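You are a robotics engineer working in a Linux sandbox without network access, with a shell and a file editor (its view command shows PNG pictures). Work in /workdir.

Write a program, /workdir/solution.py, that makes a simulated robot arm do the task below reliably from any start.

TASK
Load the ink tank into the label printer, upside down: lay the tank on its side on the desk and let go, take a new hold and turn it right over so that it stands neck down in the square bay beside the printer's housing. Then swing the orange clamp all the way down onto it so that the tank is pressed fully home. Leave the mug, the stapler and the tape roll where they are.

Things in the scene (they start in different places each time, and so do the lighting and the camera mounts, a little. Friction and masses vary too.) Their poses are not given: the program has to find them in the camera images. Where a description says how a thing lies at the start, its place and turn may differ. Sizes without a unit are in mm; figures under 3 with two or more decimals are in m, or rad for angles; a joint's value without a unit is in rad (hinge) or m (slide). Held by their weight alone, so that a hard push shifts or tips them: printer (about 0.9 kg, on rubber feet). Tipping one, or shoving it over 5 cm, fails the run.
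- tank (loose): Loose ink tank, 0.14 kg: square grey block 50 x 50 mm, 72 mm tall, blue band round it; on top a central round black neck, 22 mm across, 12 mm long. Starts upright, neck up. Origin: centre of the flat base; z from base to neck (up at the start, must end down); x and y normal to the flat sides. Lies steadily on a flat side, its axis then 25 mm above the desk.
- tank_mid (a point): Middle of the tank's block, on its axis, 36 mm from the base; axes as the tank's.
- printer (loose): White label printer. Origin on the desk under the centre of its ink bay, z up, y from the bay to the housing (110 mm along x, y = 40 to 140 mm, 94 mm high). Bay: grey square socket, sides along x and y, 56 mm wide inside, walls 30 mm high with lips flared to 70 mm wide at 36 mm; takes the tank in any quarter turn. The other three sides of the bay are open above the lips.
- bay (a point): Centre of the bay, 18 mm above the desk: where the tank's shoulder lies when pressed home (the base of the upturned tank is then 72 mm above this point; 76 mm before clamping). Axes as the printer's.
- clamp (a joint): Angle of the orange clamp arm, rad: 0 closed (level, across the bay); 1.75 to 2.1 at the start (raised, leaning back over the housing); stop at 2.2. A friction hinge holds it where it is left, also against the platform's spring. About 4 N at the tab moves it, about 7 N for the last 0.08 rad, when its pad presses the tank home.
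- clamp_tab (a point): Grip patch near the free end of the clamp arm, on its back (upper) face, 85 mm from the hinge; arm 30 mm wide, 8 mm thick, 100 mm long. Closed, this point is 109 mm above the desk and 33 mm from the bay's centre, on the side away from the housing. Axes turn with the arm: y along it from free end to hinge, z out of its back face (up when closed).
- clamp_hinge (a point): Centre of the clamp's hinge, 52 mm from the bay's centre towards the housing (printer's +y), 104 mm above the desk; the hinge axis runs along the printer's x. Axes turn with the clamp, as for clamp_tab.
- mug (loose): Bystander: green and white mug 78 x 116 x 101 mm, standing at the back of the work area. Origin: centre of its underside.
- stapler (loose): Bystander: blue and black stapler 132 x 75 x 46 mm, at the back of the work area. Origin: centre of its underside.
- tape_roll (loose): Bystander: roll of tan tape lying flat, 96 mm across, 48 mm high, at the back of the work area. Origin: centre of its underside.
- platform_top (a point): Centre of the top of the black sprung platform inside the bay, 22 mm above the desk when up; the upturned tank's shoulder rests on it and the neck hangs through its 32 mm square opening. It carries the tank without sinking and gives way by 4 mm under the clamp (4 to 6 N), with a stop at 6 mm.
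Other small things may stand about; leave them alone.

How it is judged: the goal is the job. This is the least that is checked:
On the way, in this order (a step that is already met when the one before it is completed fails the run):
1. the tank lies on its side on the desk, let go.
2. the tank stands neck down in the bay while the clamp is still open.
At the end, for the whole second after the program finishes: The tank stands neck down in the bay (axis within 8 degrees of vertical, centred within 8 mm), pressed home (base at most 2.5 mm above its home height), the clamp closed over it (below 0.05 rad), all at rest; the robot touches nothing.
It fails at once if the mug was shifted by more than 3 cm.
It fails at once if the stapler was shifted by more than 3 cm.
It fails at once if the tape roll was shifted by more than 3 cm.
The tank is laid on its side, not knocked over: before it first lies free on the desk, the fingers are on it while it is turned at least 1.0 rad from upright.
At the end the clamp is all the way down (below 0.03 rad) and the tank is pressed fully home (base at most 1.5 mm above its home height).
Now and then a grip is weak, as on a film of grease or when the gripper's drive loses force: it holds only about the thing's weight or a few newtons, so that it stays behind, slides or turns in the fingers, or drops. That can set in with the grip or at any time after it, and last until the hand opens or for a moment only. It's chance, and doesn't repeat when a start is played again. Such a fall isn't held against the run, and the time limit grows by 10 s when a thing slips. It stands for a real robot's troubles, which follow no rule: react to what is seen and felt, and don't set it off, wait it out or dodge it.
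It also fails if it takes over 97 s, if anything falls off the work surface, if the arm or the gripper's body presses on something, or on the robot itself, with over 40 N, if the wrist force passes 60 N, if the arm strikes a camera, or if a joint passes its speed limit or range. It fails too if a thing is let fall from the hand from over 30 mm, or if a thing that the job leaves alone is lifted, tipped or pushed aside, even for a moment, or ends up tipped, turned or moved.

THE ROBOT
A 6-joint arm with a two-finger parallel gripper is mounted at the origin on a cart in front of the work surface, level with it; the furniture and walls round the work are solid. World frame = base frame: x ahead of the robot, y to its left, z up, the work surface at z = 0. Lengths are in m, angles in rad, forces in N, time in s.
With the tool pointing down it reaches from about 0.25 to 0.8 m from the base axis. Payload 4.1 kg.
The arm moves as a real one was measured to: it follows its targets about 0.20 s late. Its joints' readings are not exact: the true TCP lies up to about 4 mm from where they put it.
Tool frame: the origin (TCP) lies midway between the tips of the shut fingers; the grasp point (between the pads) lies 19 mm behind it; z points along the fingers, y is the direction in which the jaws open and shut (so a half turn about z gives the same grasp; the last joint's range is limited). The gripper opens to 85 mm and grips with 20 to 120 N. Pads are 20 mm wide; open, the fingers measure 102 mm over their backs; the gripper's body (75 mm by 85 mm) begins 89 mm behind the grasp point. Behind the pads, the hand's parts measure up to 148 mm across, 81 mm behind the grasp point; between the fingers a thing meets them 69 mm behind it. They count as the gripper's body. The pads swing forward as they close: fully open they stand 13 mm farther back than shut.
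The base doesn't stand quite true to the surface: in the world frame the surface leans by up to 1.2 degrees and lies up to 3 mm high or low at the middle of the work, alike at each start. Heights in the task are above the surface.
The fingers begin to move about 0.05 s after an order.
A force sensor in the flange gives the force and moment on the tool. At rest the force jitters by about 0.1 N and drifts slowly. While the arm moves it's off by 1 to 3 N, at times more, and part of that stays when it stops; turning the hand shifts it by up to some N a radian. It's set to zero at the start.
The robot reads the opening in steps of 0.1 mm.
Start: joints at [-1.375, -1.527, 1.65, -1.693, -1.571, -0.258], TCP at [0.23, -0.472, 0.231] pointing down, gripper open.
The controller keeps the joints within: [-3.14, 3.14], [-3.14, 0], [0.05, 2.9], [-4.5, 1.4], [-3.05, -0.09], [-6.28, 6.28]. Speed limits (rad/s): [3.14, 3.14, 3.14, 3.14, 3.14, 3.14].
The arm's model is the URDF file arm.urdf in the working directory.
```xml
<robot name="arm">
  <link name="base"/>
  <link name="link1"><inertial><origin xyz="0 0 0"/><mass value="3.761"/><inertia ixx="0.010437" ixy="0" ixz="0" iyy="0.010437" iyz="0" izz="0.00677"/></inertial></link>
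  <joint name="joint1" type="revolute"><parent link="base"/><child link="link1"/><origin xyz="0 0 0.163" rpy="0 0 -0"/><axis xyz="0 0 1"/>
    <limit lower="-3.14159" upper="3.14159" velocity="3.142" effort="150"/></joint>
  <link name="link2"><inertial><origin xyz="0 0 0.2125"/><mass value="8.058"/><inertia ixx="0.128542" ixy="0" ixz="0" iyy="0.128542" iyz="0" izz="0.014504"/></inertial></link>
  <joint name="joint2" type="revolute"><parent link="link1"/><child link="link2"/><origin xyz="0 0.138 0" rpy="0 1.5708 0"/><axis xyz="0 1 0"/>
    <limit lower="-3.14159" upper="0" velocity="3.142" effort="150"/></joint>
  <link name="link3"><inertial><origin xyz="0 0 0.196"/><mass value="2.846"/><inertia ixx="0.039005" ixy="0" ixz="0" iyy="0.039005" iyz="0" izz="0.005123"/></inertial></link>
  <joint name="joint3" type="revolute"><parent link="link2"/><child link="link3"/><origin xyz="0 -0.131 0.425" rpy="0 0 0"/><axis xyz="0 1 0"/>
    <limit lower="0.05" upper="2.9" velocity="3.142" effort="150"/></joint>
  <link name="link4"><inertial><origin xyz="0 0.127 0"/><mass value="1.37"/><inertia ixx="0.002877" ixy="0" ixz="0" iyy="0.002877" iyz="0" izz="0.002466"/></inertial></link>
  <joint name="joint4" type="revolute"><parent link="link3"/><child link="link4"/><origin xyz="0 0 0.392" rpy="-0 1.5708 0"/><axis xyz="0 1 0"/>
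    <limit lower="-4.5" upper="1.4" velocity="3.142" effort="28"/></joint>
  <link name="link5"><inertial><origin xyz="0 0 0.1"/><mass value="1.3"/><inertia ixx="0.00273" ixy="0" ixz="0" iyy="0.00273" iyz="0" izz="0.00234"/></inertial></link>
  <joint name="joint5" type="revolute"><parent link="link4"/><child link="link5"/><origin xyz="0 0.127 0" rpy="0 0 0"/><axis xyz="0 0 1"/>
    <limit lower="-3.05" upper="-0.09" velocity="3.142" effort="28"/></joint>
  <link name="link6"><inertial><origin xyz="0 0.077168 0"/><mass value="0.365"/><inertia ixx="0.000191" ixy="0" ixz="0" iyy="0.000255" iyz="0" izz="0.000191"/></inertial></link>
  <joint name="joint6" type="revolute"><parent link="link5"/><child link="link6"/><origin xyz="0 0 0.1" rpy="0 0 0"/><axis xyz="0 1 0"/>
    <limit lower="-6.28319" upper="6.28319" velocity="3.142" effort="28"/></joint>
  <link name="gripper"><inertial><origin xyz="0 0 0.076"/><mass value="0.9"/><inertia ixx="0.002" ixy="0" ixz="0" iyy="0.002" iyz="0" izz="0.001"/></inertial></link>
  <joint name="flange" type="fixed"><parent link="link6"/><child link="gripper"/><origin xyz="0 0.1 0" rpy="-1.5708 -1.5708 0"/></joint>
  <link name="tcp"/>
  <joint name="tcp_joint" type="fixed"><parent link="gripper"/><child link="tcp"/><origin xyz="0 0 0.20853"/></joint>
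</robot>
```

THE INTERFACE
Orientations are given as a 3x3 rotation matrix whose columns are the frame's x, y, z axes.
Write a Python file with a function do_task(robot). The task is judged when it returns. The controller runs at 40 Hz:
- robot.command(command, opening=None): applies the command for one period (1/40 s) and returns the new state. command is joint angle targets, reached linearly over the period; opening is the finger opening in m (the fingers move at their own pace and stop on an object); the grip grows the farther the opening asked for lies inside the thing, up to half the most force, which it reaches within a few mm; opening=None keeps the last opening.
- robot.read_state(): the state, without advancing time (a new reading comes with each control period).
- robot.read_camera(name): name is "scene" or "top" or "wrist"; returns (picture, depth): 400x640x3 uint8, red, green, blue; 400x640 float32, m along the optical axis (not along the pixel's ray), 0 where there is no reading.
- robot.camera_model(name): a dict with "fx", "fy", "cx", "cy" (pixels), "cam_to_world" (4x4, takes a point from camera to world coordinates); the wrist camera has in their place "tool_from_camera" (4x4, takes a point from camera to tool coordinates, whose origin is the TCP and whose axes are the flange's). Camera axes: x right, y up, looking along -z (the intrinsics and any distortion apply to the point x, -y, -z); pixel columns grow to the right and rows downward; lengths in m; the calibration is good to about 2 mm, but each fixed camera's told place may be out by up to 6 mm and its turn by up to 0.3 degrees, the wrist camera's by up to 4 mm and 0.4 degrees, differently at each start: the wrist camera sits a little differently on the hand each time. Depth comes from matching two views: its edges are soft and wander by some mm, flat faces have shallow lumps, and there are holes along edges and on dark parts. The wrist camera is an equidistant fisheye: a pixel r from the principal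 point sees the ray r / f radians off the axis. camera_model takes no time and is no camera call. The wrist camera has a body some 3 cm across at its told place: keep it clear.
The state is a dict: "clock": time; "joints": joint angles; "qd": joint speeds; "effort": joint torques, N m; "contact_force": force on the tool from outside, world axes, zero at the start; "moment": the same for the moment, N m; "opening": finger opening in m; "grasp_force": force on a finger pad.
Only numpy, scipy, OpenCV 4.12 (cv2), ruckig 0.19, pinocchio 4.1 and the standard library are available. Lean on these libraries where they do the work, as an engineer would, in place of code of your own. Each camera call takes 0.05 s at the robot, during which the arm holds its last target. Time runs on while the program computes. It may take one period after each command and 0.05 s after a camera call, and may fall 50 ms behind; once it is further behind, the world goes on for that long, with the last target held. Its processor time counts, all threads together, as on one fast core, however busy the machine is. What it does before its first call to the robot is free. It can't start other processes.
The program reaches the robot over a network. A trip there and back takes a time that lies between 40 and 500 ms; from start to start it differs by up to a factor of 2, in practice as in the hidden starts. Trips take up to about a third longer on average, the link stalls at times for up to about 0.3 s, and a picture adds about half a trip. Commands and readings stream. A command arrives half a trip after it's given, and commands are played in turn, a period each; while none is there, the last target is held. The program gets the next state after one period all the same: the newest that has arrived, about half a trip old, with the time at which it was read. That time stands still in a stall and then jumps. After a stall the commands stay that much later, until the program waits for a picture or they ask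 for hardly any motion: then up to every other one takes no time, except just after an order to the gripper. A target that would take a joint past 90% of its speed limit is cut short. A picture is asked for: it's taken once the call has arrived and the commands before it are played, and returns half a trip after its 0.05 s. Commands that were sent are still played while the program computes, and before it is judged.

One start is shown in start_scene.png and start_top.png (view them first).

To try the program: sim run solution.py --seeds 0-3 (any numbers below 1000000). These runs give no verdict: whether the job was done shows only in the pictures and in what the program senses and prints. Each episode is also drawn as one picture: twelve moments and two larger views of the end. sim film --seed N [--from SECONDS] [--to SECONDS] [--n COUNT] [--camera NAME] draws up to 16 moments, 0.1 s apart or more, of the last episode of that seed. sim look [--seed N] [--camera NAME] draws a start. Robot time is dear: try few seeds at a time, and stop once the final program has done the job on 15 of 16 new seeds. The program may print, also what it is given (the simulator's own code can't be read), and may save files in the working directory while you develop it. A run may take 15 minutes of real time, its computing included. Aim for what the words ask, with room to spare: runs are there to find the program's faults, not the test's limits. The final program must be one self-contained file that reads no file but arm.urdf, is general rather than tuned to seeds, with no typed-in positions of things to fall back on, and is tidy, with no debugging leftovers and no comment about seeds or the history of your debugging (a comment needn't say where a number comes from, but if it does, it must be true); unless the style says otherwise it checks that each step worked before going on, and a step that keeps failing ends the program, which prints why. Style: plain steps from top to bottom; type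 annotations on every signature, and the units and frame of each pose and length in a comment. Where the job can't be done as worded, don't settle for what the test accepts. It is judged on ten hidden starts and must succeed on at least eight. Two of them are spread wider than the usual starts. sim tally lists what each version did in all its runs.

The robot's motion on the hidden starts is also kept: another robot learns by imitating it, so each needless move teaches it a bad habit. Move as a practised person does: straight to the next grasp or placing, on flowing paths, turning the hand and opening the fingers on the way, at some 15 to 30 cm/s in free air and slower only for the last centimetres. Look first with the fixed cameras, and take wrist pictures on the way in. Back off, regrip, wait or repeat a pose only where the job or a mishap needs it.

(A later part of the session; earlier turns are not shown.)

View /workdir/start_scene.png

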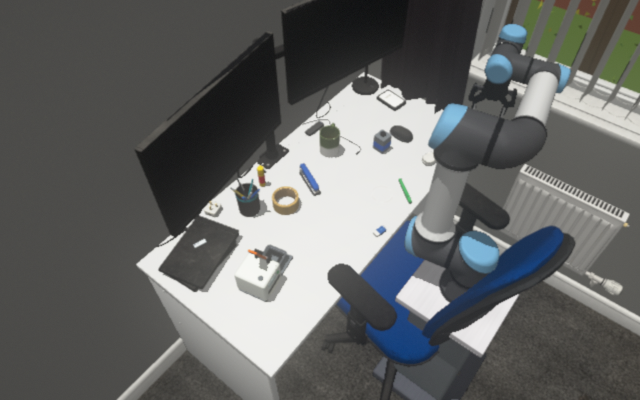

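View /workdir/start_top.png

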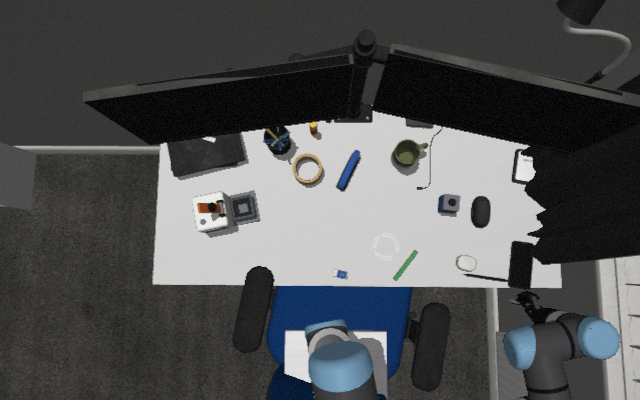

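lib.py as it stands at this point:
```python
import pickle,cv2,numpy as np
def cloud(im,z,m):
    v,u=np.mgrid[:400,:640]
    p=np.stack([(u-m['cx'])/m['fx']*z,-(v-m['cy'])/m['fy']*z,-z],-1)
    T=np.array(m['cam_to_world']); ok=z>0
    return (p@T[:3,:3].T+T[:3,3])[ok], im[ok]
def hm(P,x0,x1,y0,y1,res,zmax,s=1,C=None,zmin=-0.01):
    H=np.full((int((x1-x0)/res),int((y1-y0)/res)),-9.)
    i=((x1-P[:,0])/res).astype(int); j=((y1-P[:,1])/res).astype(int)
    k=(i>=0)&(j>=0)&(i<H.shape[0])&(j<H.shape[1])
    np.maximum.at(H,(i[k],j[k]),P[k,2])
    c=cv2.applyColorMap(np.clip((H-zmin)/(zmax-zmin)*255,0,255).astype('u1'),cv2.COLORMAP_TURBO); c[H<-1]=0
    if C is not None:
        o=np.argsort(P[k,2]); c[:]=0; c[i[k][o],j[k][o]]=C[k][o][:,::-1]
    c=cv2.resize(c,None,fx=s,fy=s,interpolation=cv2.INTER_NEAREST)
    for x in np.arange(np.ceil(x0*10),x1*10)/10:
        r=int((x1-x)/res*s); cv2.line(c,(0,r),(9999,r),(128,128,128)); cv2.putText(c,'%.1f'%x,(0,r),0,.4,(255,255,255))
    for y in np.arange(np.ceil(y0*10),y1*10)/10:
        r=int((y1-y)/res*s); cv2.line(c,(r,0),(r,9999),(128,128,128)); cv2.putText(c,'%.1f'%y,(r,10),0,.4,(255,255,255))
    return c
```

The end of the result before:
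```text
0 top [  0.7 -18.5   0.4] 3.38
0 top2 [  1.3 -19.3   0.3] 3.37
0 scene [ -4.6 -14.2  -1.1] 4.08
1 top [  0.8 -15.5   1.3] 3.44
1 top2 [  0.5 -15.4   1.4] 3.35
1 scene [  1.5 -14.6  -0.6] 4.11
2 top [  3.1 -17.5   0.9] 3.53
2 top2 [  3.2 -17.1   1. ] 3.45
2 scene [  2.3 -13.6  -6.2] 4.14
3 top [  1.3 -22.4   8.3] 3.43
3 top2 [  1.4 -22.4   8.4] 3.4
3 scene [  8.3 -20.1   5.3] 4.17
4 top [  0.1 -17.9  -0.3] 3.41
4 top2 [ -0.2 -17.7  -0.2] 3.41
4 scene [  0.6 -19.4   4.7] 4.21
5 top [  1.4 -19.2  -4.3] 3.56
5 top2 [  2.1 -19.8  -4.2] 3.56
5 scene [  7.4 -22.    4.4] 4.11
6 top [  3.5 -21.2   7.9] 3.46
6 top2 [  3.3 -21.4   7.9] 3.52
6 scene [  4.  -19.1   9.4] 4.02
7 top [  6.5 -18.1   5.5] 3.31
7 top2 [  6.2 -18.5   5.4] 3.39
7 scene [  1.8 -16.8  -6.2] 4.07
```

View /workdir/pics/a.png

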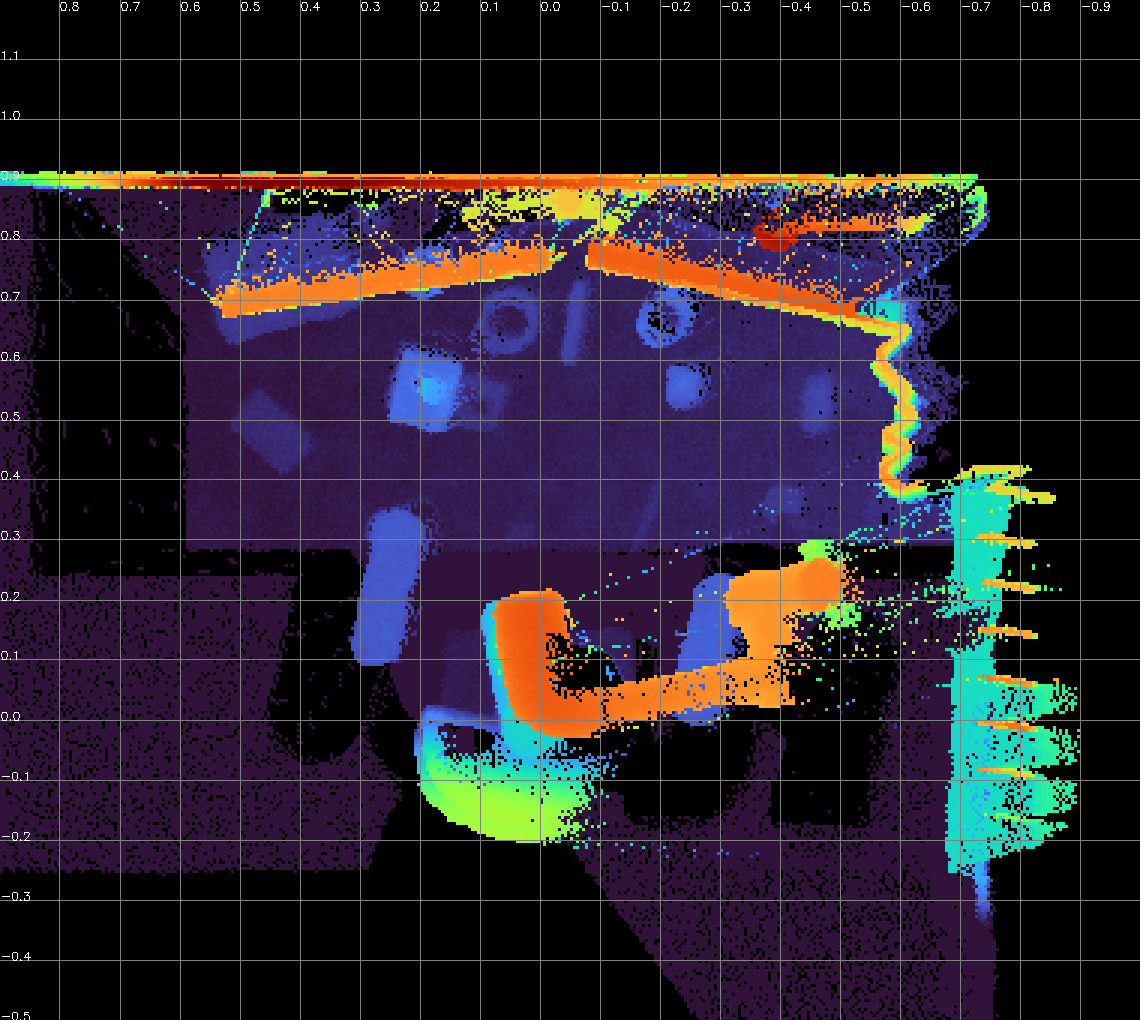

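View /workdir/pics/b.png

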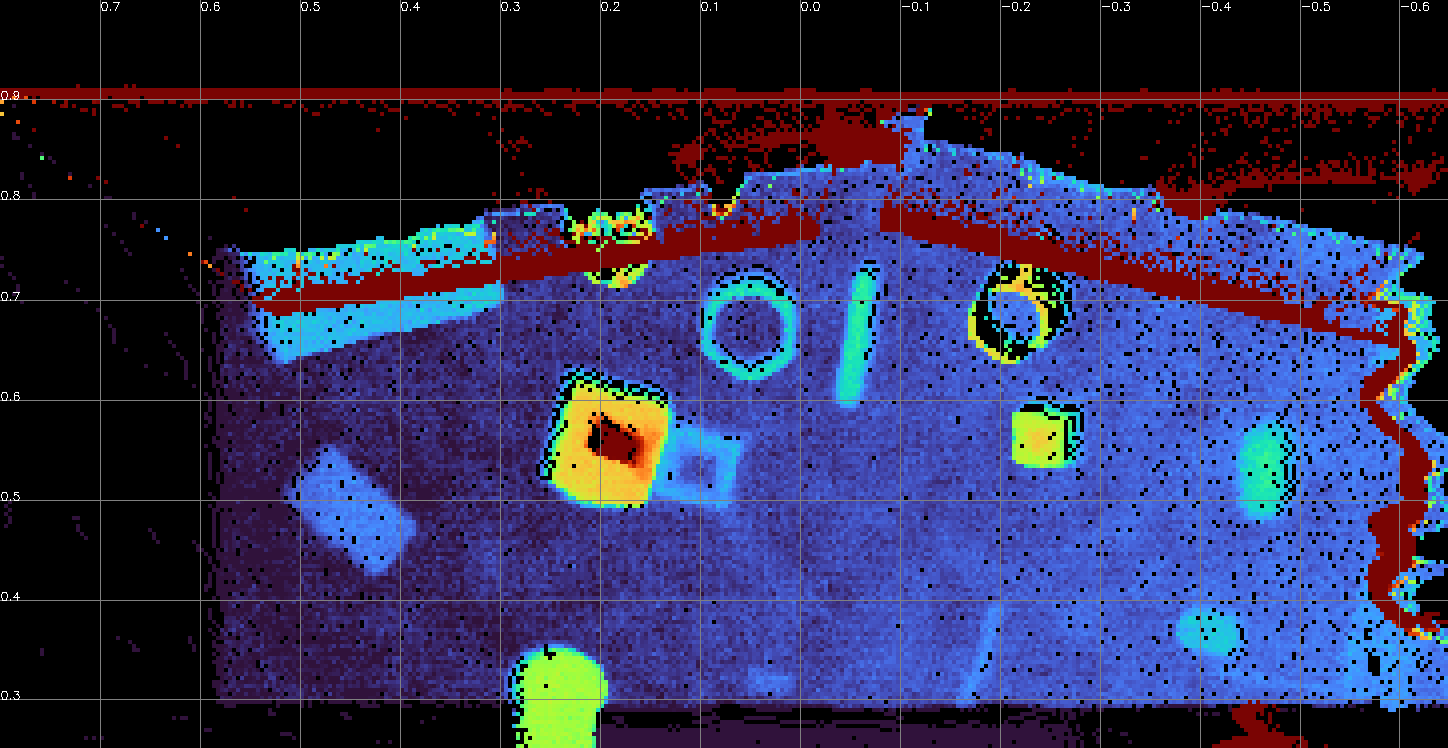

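```bash
cd /workdir; cat >> lib.py <<'E'
def wcloud(z,m):
    v,u=np.mgrid[:400,:640]; a=(u-m['cx'])/m['fx']; b=(v-m['cy'])/m['fy']; th=np.hypot(a,b); k=np.tan(th)/th
    p=np.stack([a*k*z,-b*k*z,-z],-1); T=np.array(m['tool_from_camera'])
    return p@T[:3,:3].T+T[:3,3]
E
cat > v3.py <<'E'
from lib import *
o=[]
S=np.zeros((700,1600,3),'u1')
cols=[(255,255,255),(0,0,255),(0,255,0),(255,100,0)]
for i in range(8):
    d=pickle.load(open(f'data/s{i}.pkl','rb')); im,z=d['wrist']
    P=wcloud(z,d['wrist_m'])[(z>0)&(z<.22)]; P=P[abs(P[:,0])<.06]
    c=cv2.resize((255*(im[220:380,130:450,::-1]/255)**.6).astype('u1'),None,fx=2.5,fy=2.5,interpolation=cv2.INTER_CUBIC); o.append(c)
    if i<4:
      for p in P:
        cv2.circle(S,(int(500+p[1]*5000),int(50-p[2]*5000)),0,cols[i]); cv2.circle(S,(int(1300+p[0]*5000),int(50-p[2]*5000)),0,cols[i])
cv2.imwrite('pics/a.png',np.vstack([np.hstack(o[i:i+2]) for i in range(0,6,2)]+[S]))
E
python3 v3.py
```

View /workdir/pics/a.png

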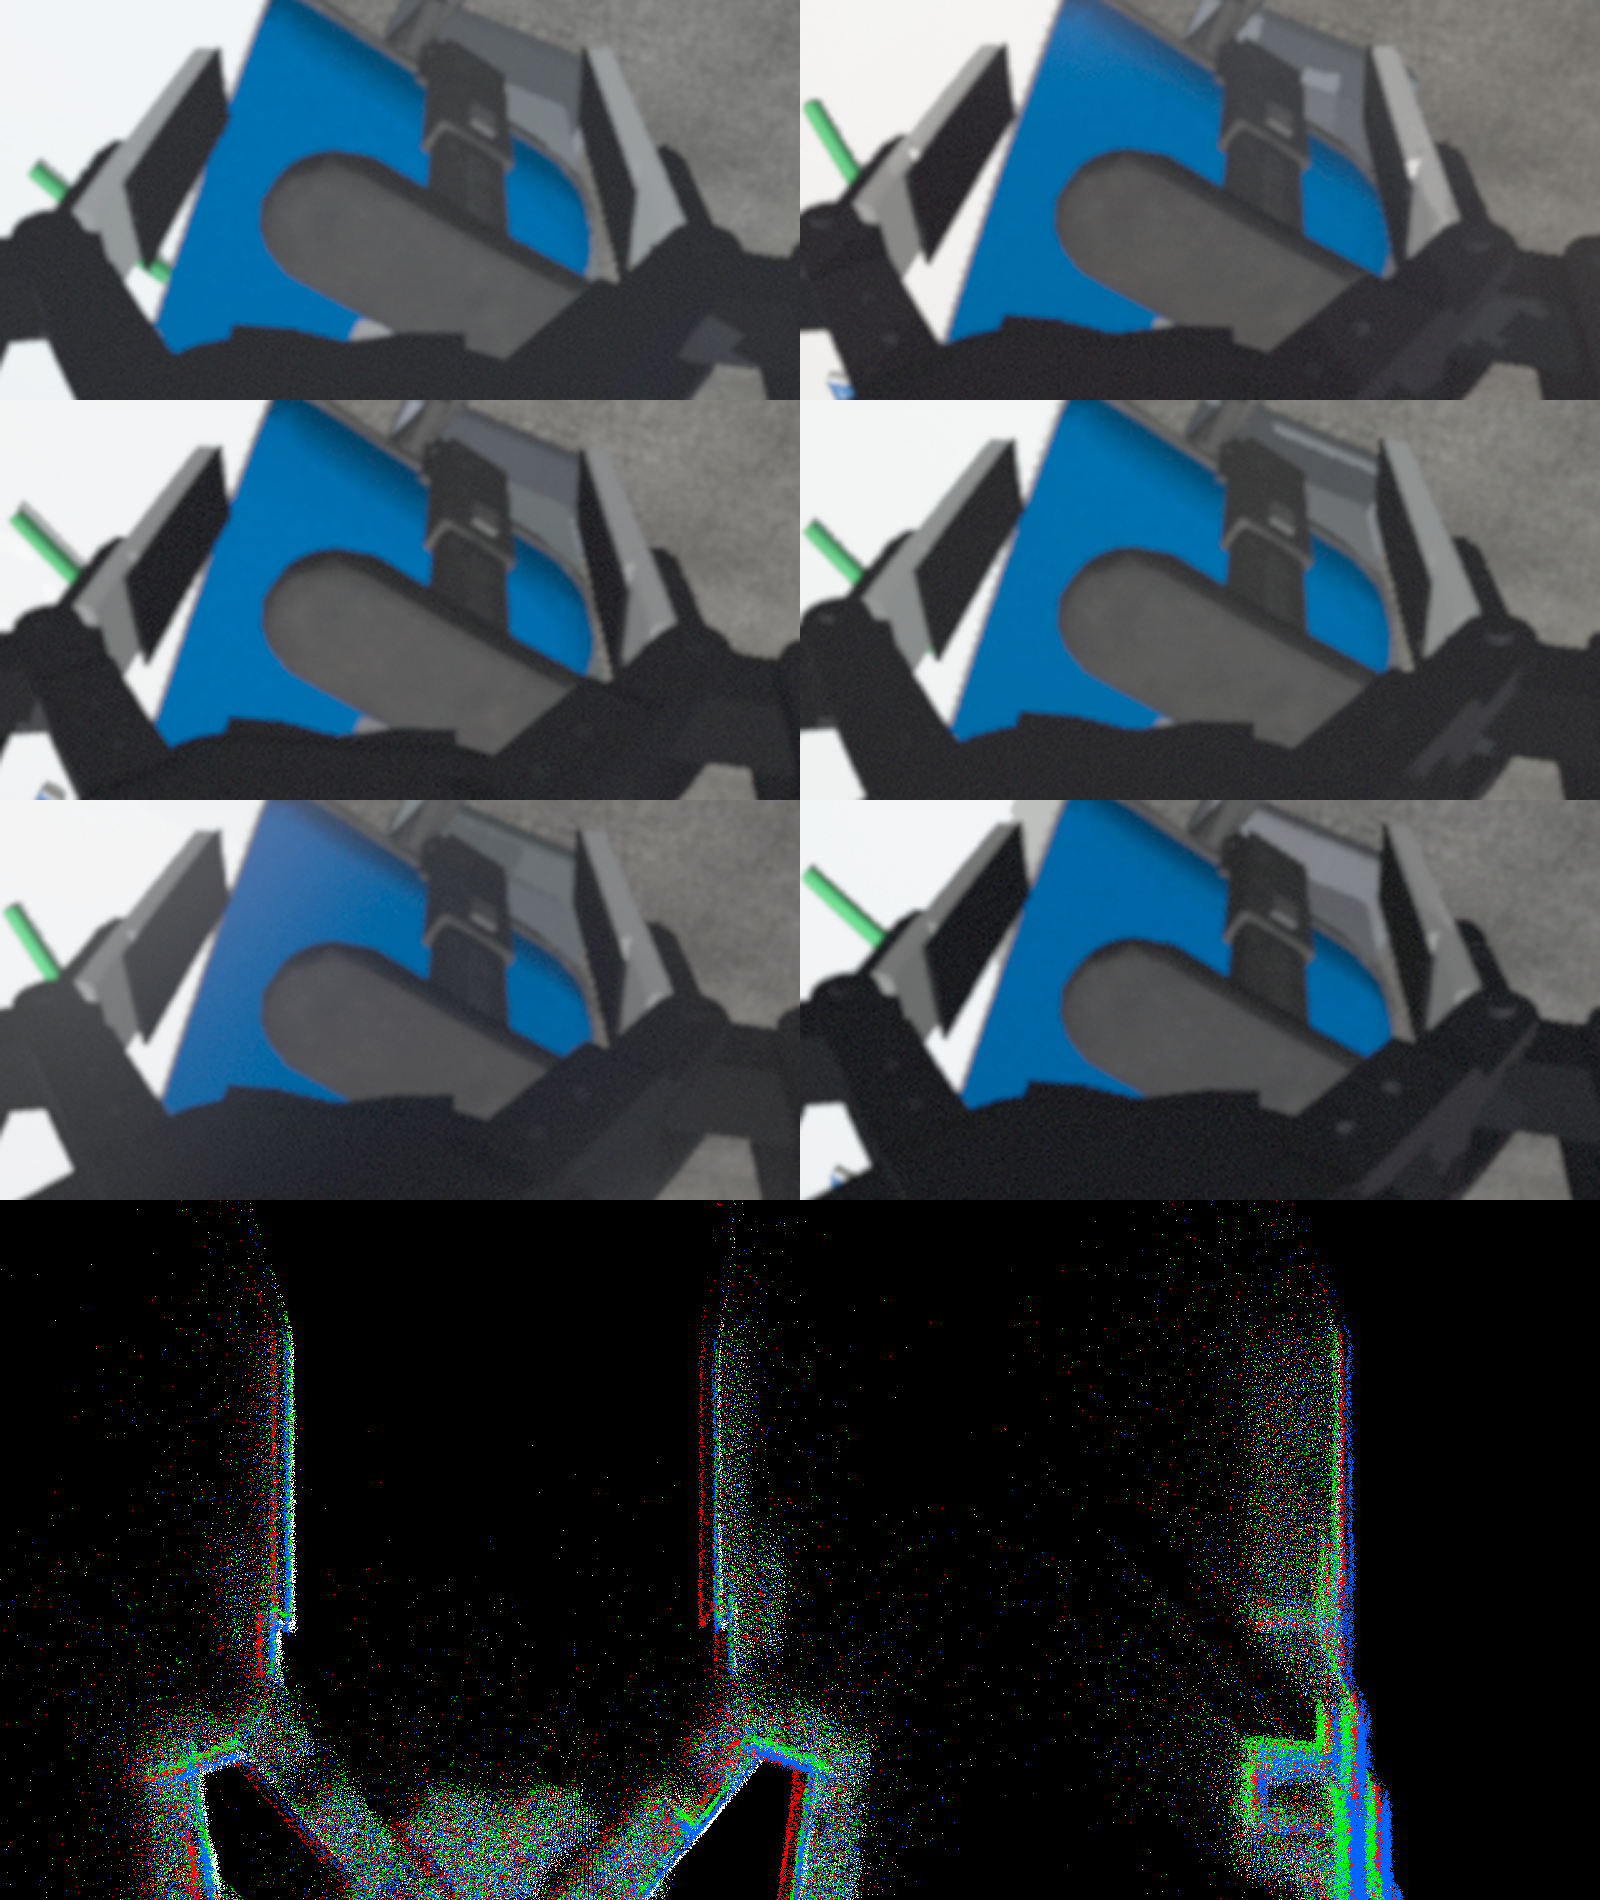

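```bash
cd /workdir; cat > probe.py <<'E'
import numpy as np, pickle, cv2, pinocchio as pin
from scipy.spatial.transform import Rotation as Ro
model=pin.buildModelFromUrdf('arm.urdf'); data=model.createData(); fid=model.getFrameId('tcp')
def fk(q):
    pin.framesForwardKinematics(model,data,q); return data.oMf[fid].homogeneous.copy()
def ik(T,q):
    q=q.copy()
    for _ in range(50):
        e=pin.log6(pin.SE3(np.linalg.inv(fk(q))@T)).vector
        if abs(e).max()<1e-6: break
        d=np.linalg.solve(pin.computeFrameJacobian(model,data,q,fid),e); q+=d*min(1,.4/abs(d).max())
    return q
def hand(p,h,t):
    T=np.eye(4); T[:3,:3]=Ro.from_euler('ZY',[h,t]).as_matrix()@np.diag([-1,1,-1.]); T[:3,3]=p+T[:3,2]*.019; return T
def do_task(robot):
    im,z=robot.read_camera('top'); m=robot.camera_model('top')
    v,u=np.mgrid[:400,:640]
    p=np.stack([(u-m['cx'])/m['fx']*z,-(v-m['cy'])/m['fy']*z,-z],-1);T=m['cam_to_world'];P=p@T[:3,:3].T+T[:3,3]
    q=robot.read_state()['joints']; out=[];log=[]
    print(fk(q))
    for p,h,t,o in [((.56,-.18,.16),1.57,.78,.075),((.50,-.1,.12),1.57,-.78,.03),((.53,.1,.15),1.35,-.78,.085),((.53,.08,.23),1.35,0,0)]:
        g=ik(hand(np.array(p),h,t),q)
        for s in np.r_[np.linspace(0,1,90),np.ones(25)]:
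            c=q+(g-q)*(s**3*(10-15*s+6*s*s)); log.append((c,robot.command(c,o)))
        q=g; pic=robot.read_camera('wrist'); out.append((pic,fk(robot.read_state()['joints'])))
    pickle.dump((out,log,robot.camera_model('wrist')),open('data/probe.pkl','wb'))
E
sim run probe.py --seeds 0; cat > v4.py <<'E'
from lib import *
from probe import fk
out,log,m=pickle.load(open('data/probe.pkl','rb'))
o=[]
for (im,z),T in out:
    c=cv2.applyColorMap(np.clip(z/.5*255,0,255).astype('u1'),cv2.COLORMAP_TURBO); c[z==0]=0
    o.append(np.hstack([im[...,::-1],c]))
cv2.imwrite('pics/a.png',cv2.resize(np.vstack(o),None,fx=1.2,fy=1.2))
for i in list(range(70,150,3))+list(range(228,260,3)):
    c,s=log[i];print(i,s['clock'],((fk(s['joints'])-fk(c))[:3,3]*1000).round(1),s['opening'],s['contact_force'].round(1))
E
python3 v4.py; ls pics
```

View /workdir/pics/a.png

```text
seed 0: ran (13.7 s)
  peaks (forces smoothed over 0.04 s; joint_speed as a share of its limit): {'wrist_N': 0.84, 'joint_speed': 0.4}
  printed:
    [[ 4.38376893e-01 -8.98791243e-01 -2.86189141e-05  2.30140383e-01]
     [-8.98791237e-01 -4.38376893e-01  1.07217243e-04 -4.71852223e-01]
     [-1.08911790e-04 -2.12791327e-05 -9.99999994e-01  2.31148484e-01]
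     [ 0.00000000e+00  0.00000000e+00  0.00000000e+00  1.00000000e+00]]
seed 0 drawn, picture: /workdir/pics/film_9_0.png
1 run
70 1.9083 [-52.5 -82.3   5. ] 0.07503599999999999 [ 2.8 -3.2 -4.8]
73 1.9833 [-42.9 -74.    3.3] 0.07503599999999999 [ 2.7 -3.5 -5.2]
76 2.0583 [-34.  -63.9   2. ] 0.07503599999999999 [ 2.9 -3.  -5.1]
79 2.1333 [-26.  -52.5   1.1] 0.07503599999999999 [ 2.8 -3.  -4.7]
82 2.2167 [-18.1 -39.1   0.5] 0.07503599999999999 [ 2.1 -4.2 -5.2]
85 2.2833 [-13.  -29.3   0.3] 0.07503599999999999 [ 3.9 -2.6 -4.9]
88 2.3583 [ -8.3 -19.4   0. ] 0.07503599999999999 [ 2.8 -3.3 -5.6]
91 2.4333 [ -4.9 -11.7  -0. ] 0.07503599999999999 [ 3.4 -3.7 -5.4]
94 2.5083 [-2.7 -6.4 -0.1] 0.07503599999999999 [ 2.9 -4.4 -5.5]
97 2.5833 [-1.4 -3.3 -0.1] 0.07503599999999999 [ 3.8 -4.  -5. ]
100 2.6583 [-0.7 -1.6 -0.1] 0.07503599999999999 [ 3.5 -4.3 -5. ]
103 2.7333 [-0.3 -0.8 -0. ] 0.07503599999999999 [ 3.4 -4.5 -5.5]
106 2.8167 [-0.1 -0.3 -0. ] 0.07503599999999999 [ 3.6 -4.8 -5.2]
109 2.8833 [-0.1 -0.2 -0. ] 0.07503599999999999 [ 3.4 -4.8 -5. ]
112 2.9583 [-0.  -0.1  0. ] 0.07503599999999999 [ 3.6 -4.5 -5.1]
115 3.2083 [-0. -0. -0.] 0.07503599999999999 [ 3.6 -4.6 -5.3]
118 3.2833 [0.  0.  0.1] 0.07503599999999999 [ 3.4 -4.7 -5.1]
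121 3.3583 [0.3 0.1 1. ] 0.0703 [ 3.6 -4.8 -5.3]
124 3.4333 [1.  0.2 3. ] 0.059052 [ 3.6 -4.8 -5.2]
127 3.5083 [2.3 0.4 6.5] 0.047804 [ 3.6 -4.4 -5.2]
130 3.5833 [ 4.2  0.7 11.4] 0.036556 [ 3.5 -4.6 -4.8]
133 3.6667 [ 6.6  0.6 16.9] 0.030043999999999998 [ 3.4 -4.  -4.7]
136 3.725 [ 9.9  0.2 23.8] 0.030043999999999998 [ 3.  -4.  -4.5]
139 3.8083 [13.4 -1.1 29.6] 0.030043999999999998 [ 3.8 -4.  -4.9]
142 3.8833 [17.5 -3.2 35.2] 0.030043999999999998 [ 4.2 -3.7 -4.3]
145 3.9583 [21.7 -6.5 39.3] 0.030043999999999998 [ 3.4 -2.9 -4.3]
148 4.0333 [ 25.6 -10.9  41.3] 0.030043999999999998 [ 2.6 -2.8 -3.5]
228 6.0333 [-0. -0. -0.] 0.030043999999999998 [ 3.6 -2.9  4.7]
231 6.2917 [ 0. -0.  0.] 0.030043999999999998 [ 3.4 -3.1  4.6]
234 6.3667 [-0.1 -0.2 -0. ] 0.030043999999999998 [ 3.4 -2.9  4.7]
237 6.4417 [-0.3 -0.8 -0. ] 0.03848 [ 3.4 -2.8  4.7]
240 6.5167 [-0.9 -2.1 -0.1] 0.049727999999999994 [ 3.5 -3.1  4.7]
243 6.5917 [-1.8 -4.3 -0.3] 0.060975999999999995 [ 3.4 -2.9  4.7]
246 6.6667 [-3.1 -7.3 -0.5] 0.072224 [ 3.5 -3.2  4.9]
249 6.7417 [ -4.5 -11.   -0.7] 0.08347199999999999 [ 3.1 -3.3  5.2]
252 6.8167 [ -6.1 -15.1  -1.1] 0.084952 [ 3.4 -3.6  4.7]
255 6.8917 [ -7.6 -19.5  -1.5] 0.084952 [ 3.4 -3.8  6.1]
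258 6.975 [ -8.7 -23.6  -1.9] 0.084952 [ 3.4 -3.5  5.4]
a.png
b.png
film_9_0.png
```

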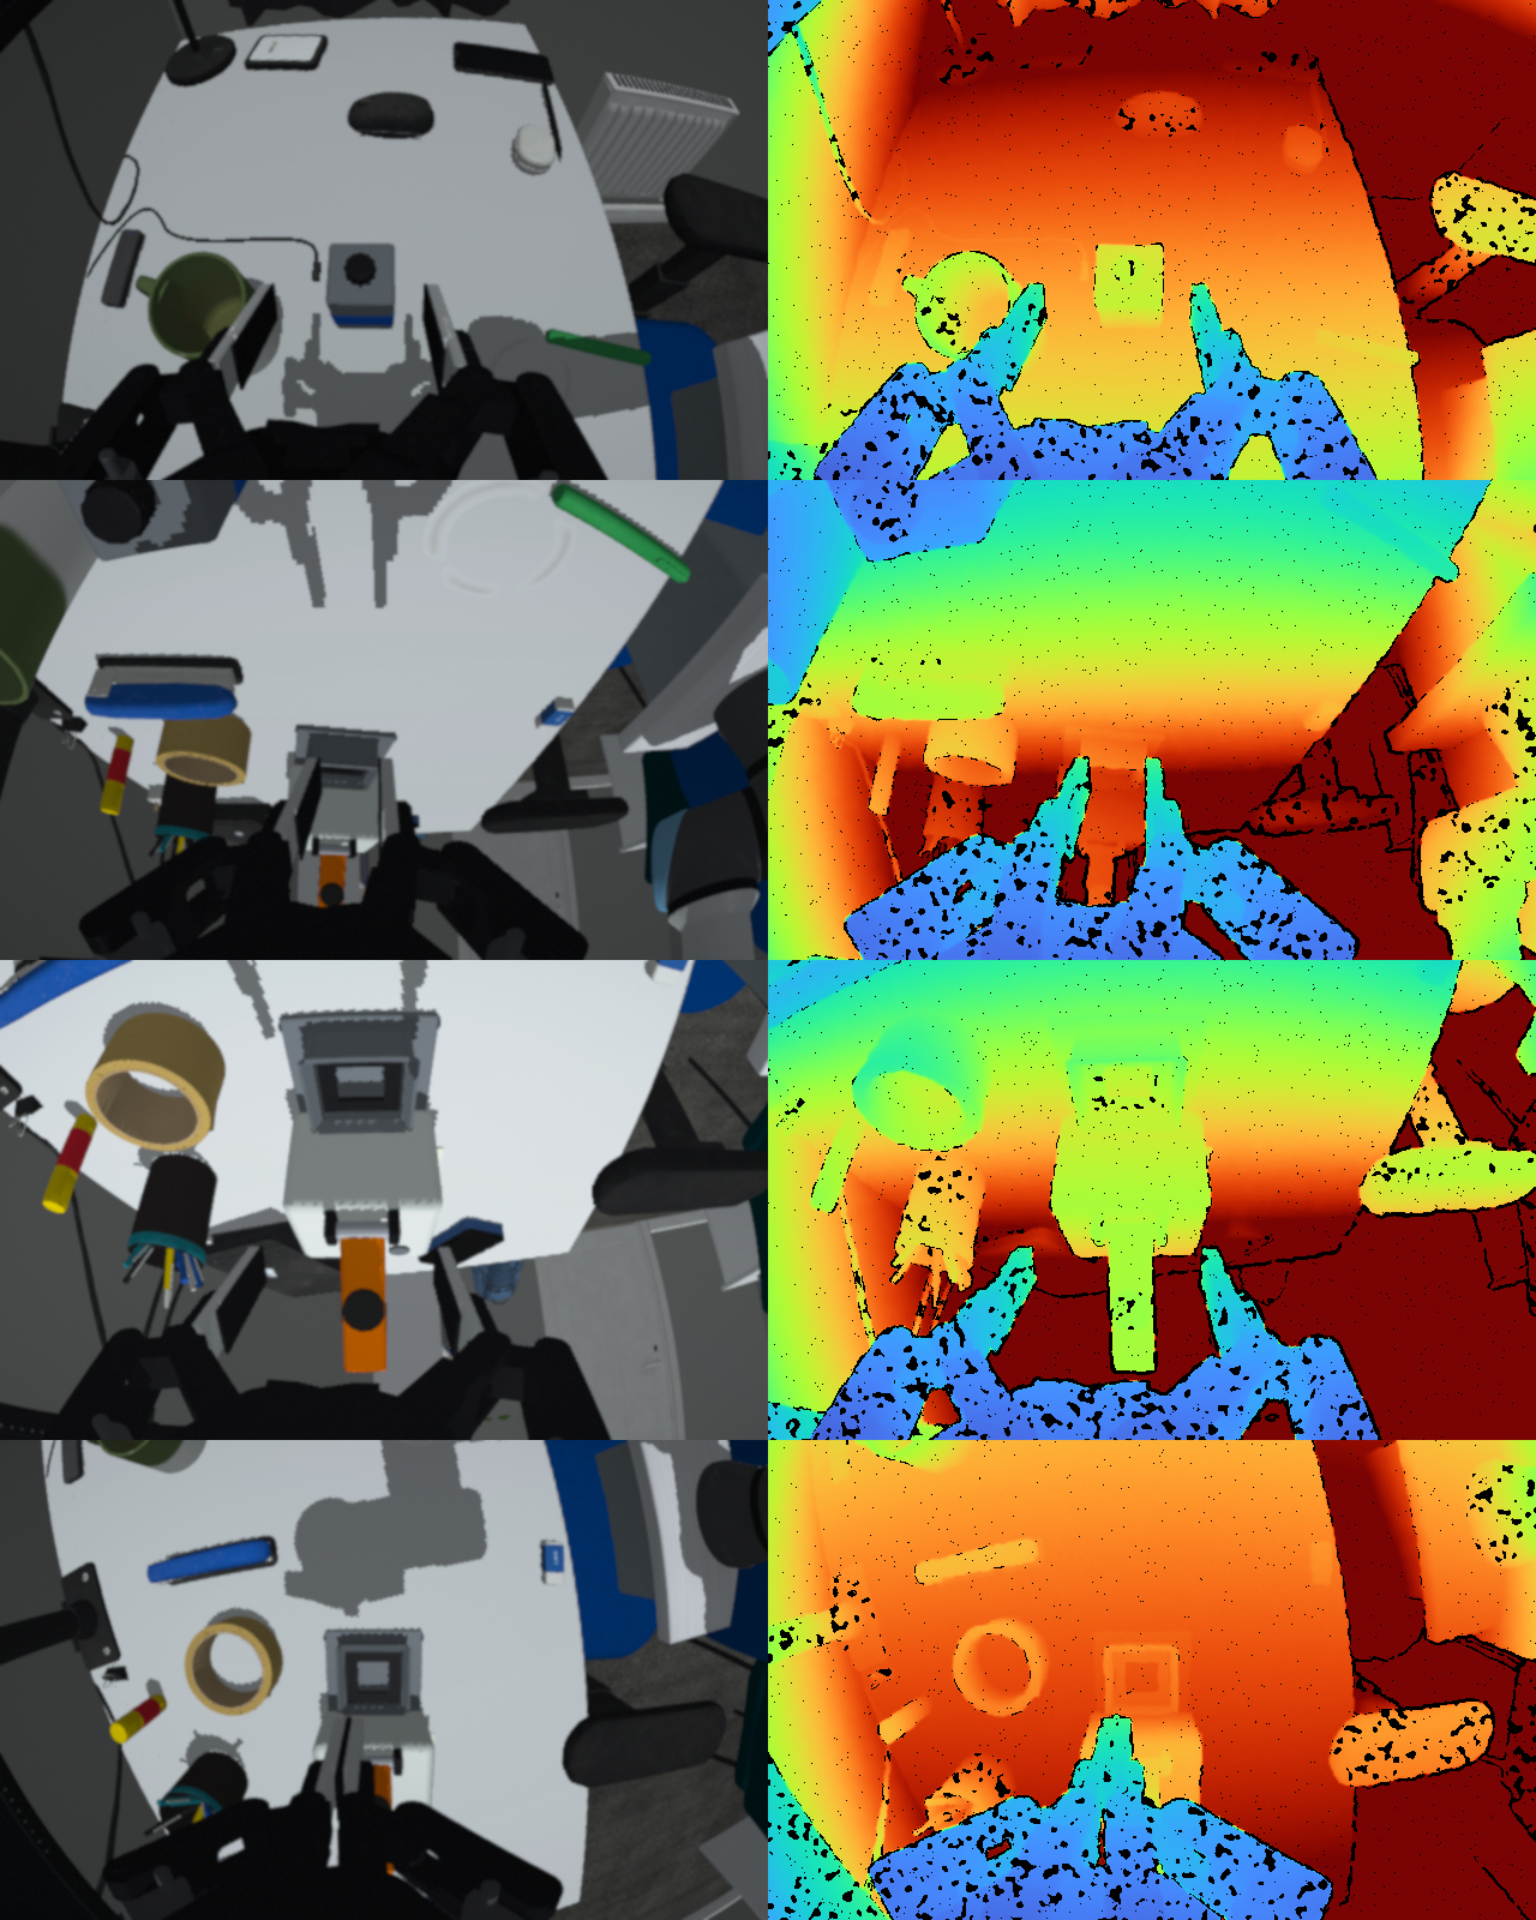

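```bash
cd /workdir; cat > v5.py <<'E'
from lib import *
out,log,m=pickle.load(open('data/probe.pkl','rb'))
def plane(P):
    P=P[(abs(P[:,2])<.02)&(P[:,0]>.32)&(P[:,0]<.8)&(abs(P[:,1])<.5)]
    A=np.c_[P[:,0]-.5,P[:,1],np.ones(len(P))];w=np.ones(len(P),bool)
    for _ in range(8):
        c=np.linalg.lstsq(A[w],P[w,2],rcond=None)[0]; r=P[:,2]-A@c; w=abs(r)<2.5*r[w].std()
    print((c*1000).round(1),r[w].std()*1000,len(P)); return c
from probe import fk
for i in range(8):
    d=pickle.load(open(f'data/s{i}.pkl','rb')); z=d['wrist'][1];T=fk(d['state']['joints']); W=wcloud(z,m)[z>0]; plane(W@T[:3,:3].T+T[:3,3])
    k=(abs(W[:,0])<.007)&(W[:,2]<-.02)&(W[:,2]>-.048)&(abs(abs(W[:,1])-.0427)<.008)
    print('   pads',[(np.percentile(abs(W[k&(W[:,1]*s>0),1]),[10,25,50])*1000).round(1) for s in(-1,1)],k.sum())
o=[]
for k,((im,z),T) in enumerate(out):
    P=wcloud(z,m)[z>0]@T[:3,:3].T+T[:3,3]; C=im[z>0]; c=plane(P)
    if k<2: continue
    n=np.array([-c[0],-c[1],1]);n/=np.linalg.norm(n)
    a=-.225;x=np.array([np.cos(a),np.sin(a),0]);x-=n*(x@n);R=np.c_[x,np.cross(n,x),n]
    L=(P-[.535,.102,c@[.035,.1,1]])@R
    s=(abs(L[:,0])<.07)&(L[:,1]>-.07)&(L[:,1]<.15)&(L[:,2]<.21); L=L[s];C=C[s]
    S=np.full((900,2040,3),(60,90,60),'u1')
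    for g in range(0,2040,40): S[:,g]=(80,110,80)
    for g in range(0,900,40): S[g]=(80,110,80)
    for p,cc in zip(L*4000,C):
        cc=tuple(int(min(255,v*1.6)) for v in cc[::-1])
        if p[2]>8: cv2.circle(S,(int(280+p[0]),int(600-p[1])),1,cc,-1)
        if abs(p[0])<50: cv2.circle(S,(int(880+p[1]),int(880-p[2])),1,cc,-1)
        if abs(p[1])<60 or p[2]>170: cv2.circle(S,(int(1760+p[0]),int(880-p[2])),1,cc,-1)
    o.append(S)
cv2.imwrite('pics/a.png',np.vstack(o))
cv2.imwrite('pics/b.png',cv2.resize(out[2][0][0][20:260,200:420,::-1],None,fx=4,fy=4,interpolation=cv2.INTER_CUBIC))
E
python3 v5.py
```

View /workdir/pics/a.png

View /workdir/pics/b.png

```text
[  7.5 -11.6   6. ] 0.7934965659072125 46255
   pads [array([41.3, 41.5, 41.7]), array([43.7, 43.8, 44. ])] 565
[  3.7 -13.1   4.3] 0.7993078418162777 45858
   pads [array([44.8, 45.1, 45.3]), array([39.9, 40.1, 40.2])] 472
[  0.1 -16.5  -0.3] 0.8023508033172464 46078
   pads [array([41.5, 41.8, 42.1]), array([43. , 43.2, 43.5])] 774
[  5.  -12.    5.2] 0.7966266073495623 45299
   pads [array([42.2, 42.5, 42.7]), array([42.5, 42.7, 42.9])] 532
[  3.5 -12.9   0.5] 0.8036452092768136 43830
   pads [array([42. , 42.2, 42.4]), array([42.4, 42.5, 42.6])] 537
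[  2.7 -15.6  -0.7] 0.8028566584108915 45815
   pads [array([41.5, 41.7, 41.9]), array([43.7, 43.9, 44. ])] 496
[  4.1 -12.2   7.3] 0.7992327546279553 45413
   pads [array([40.7, 41. , 41.2]), array([43.6, 43.8, 44. ])] 512
[  0.3 -12.2   3.8] 0.8025949810812791 43536
   pads [array([42.7, 43.1, 43.4]), array([41.4, 41.7, 41.8])] 547
[-11.1 -17.3   0.3] 0.7237004684405726 75262
[ 19.3 -15.2   3.5] 0.5990719556278057 93137
[ 18.8 -20.2   2.3] 0.68164596800576 75067
[  5.7 -18.8   0.7] 0.7815158007341082 90178
```

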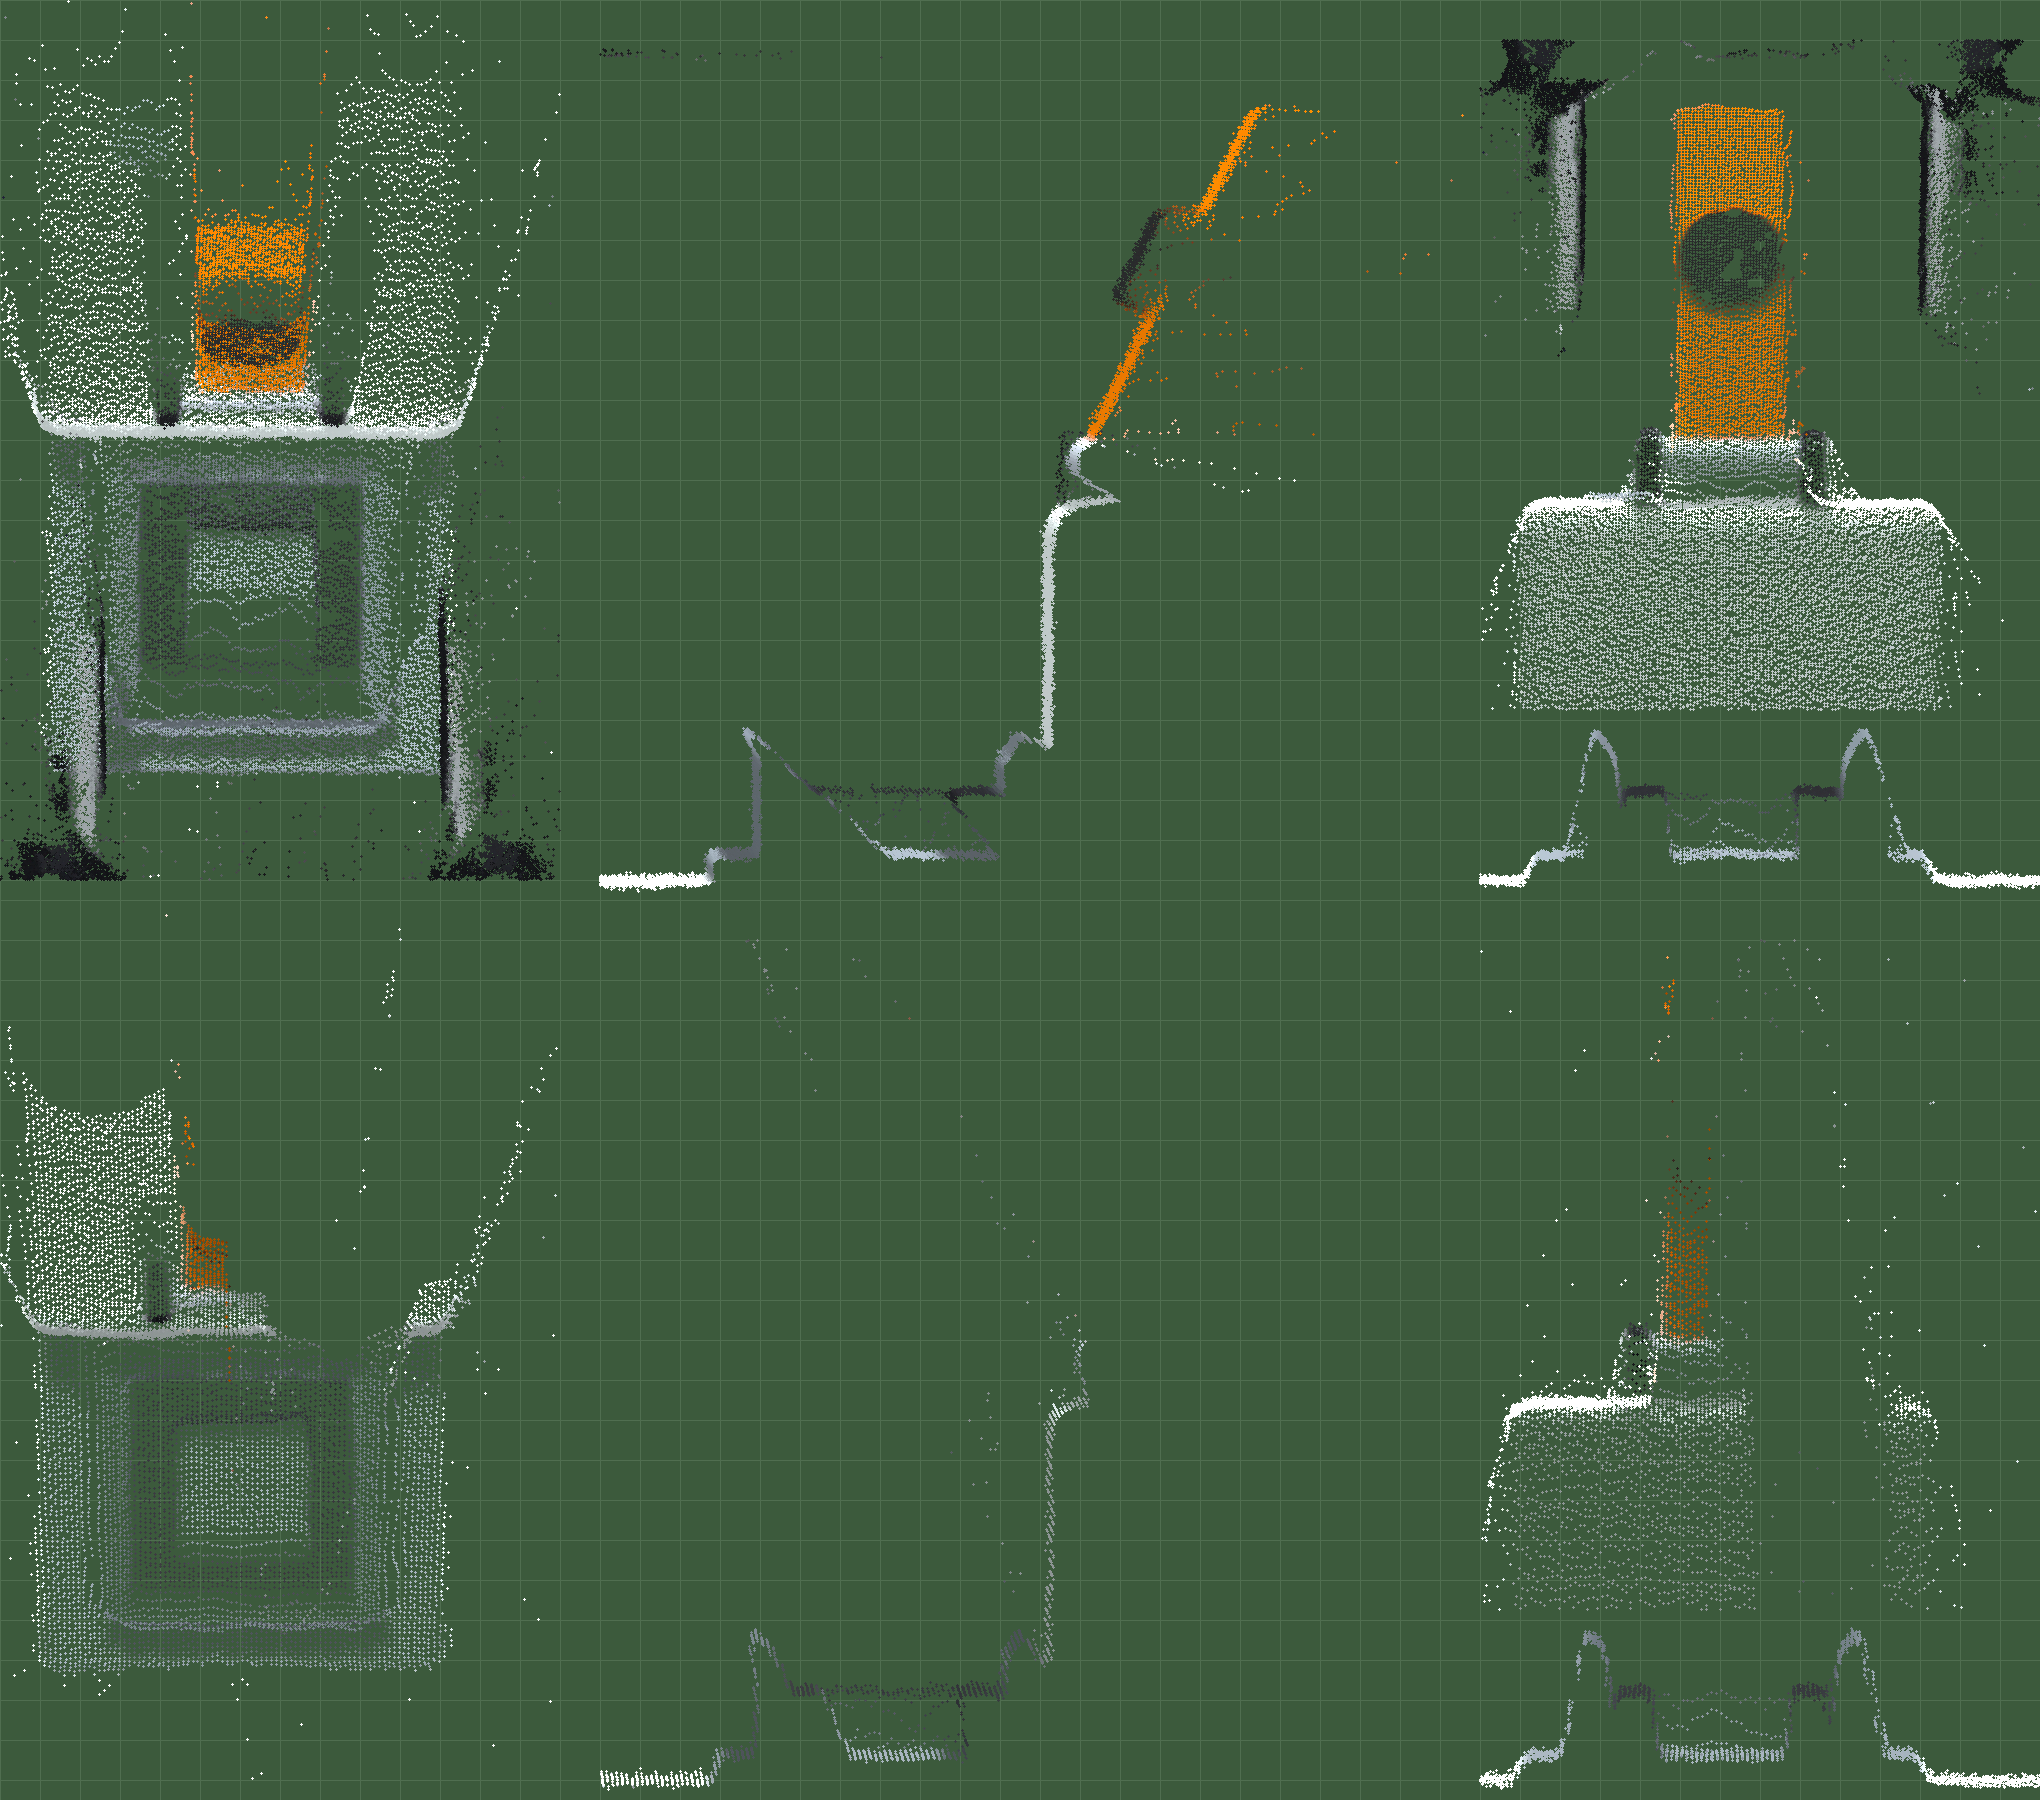

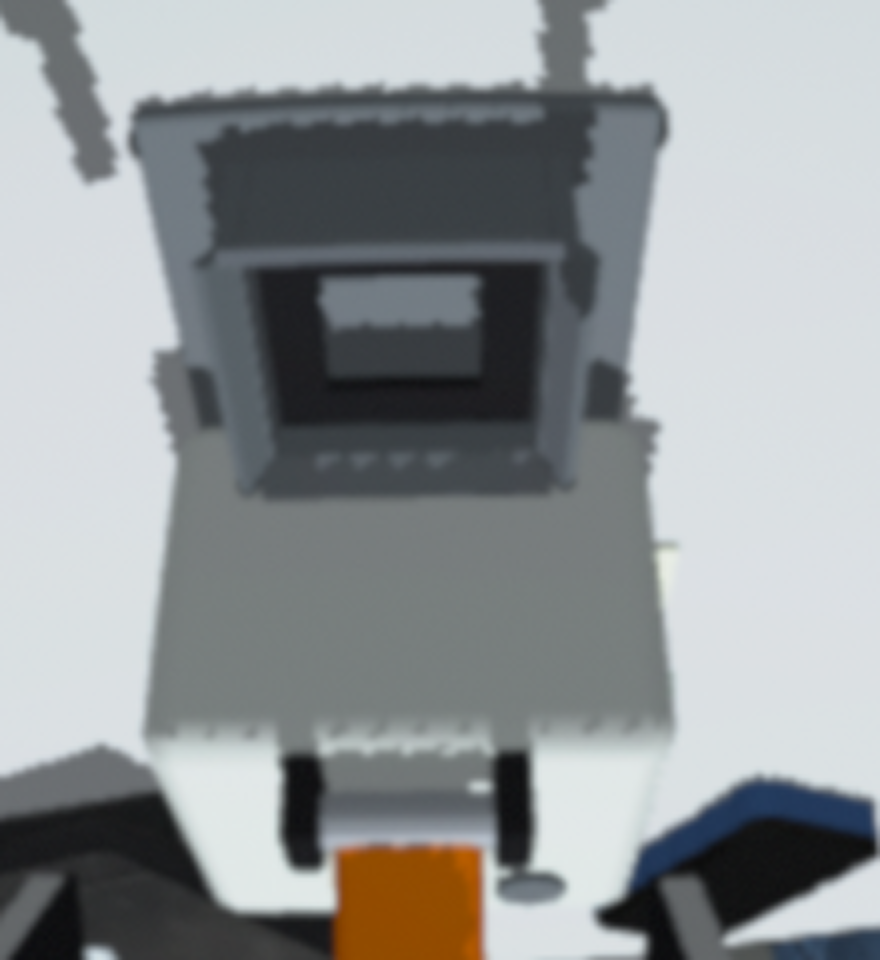

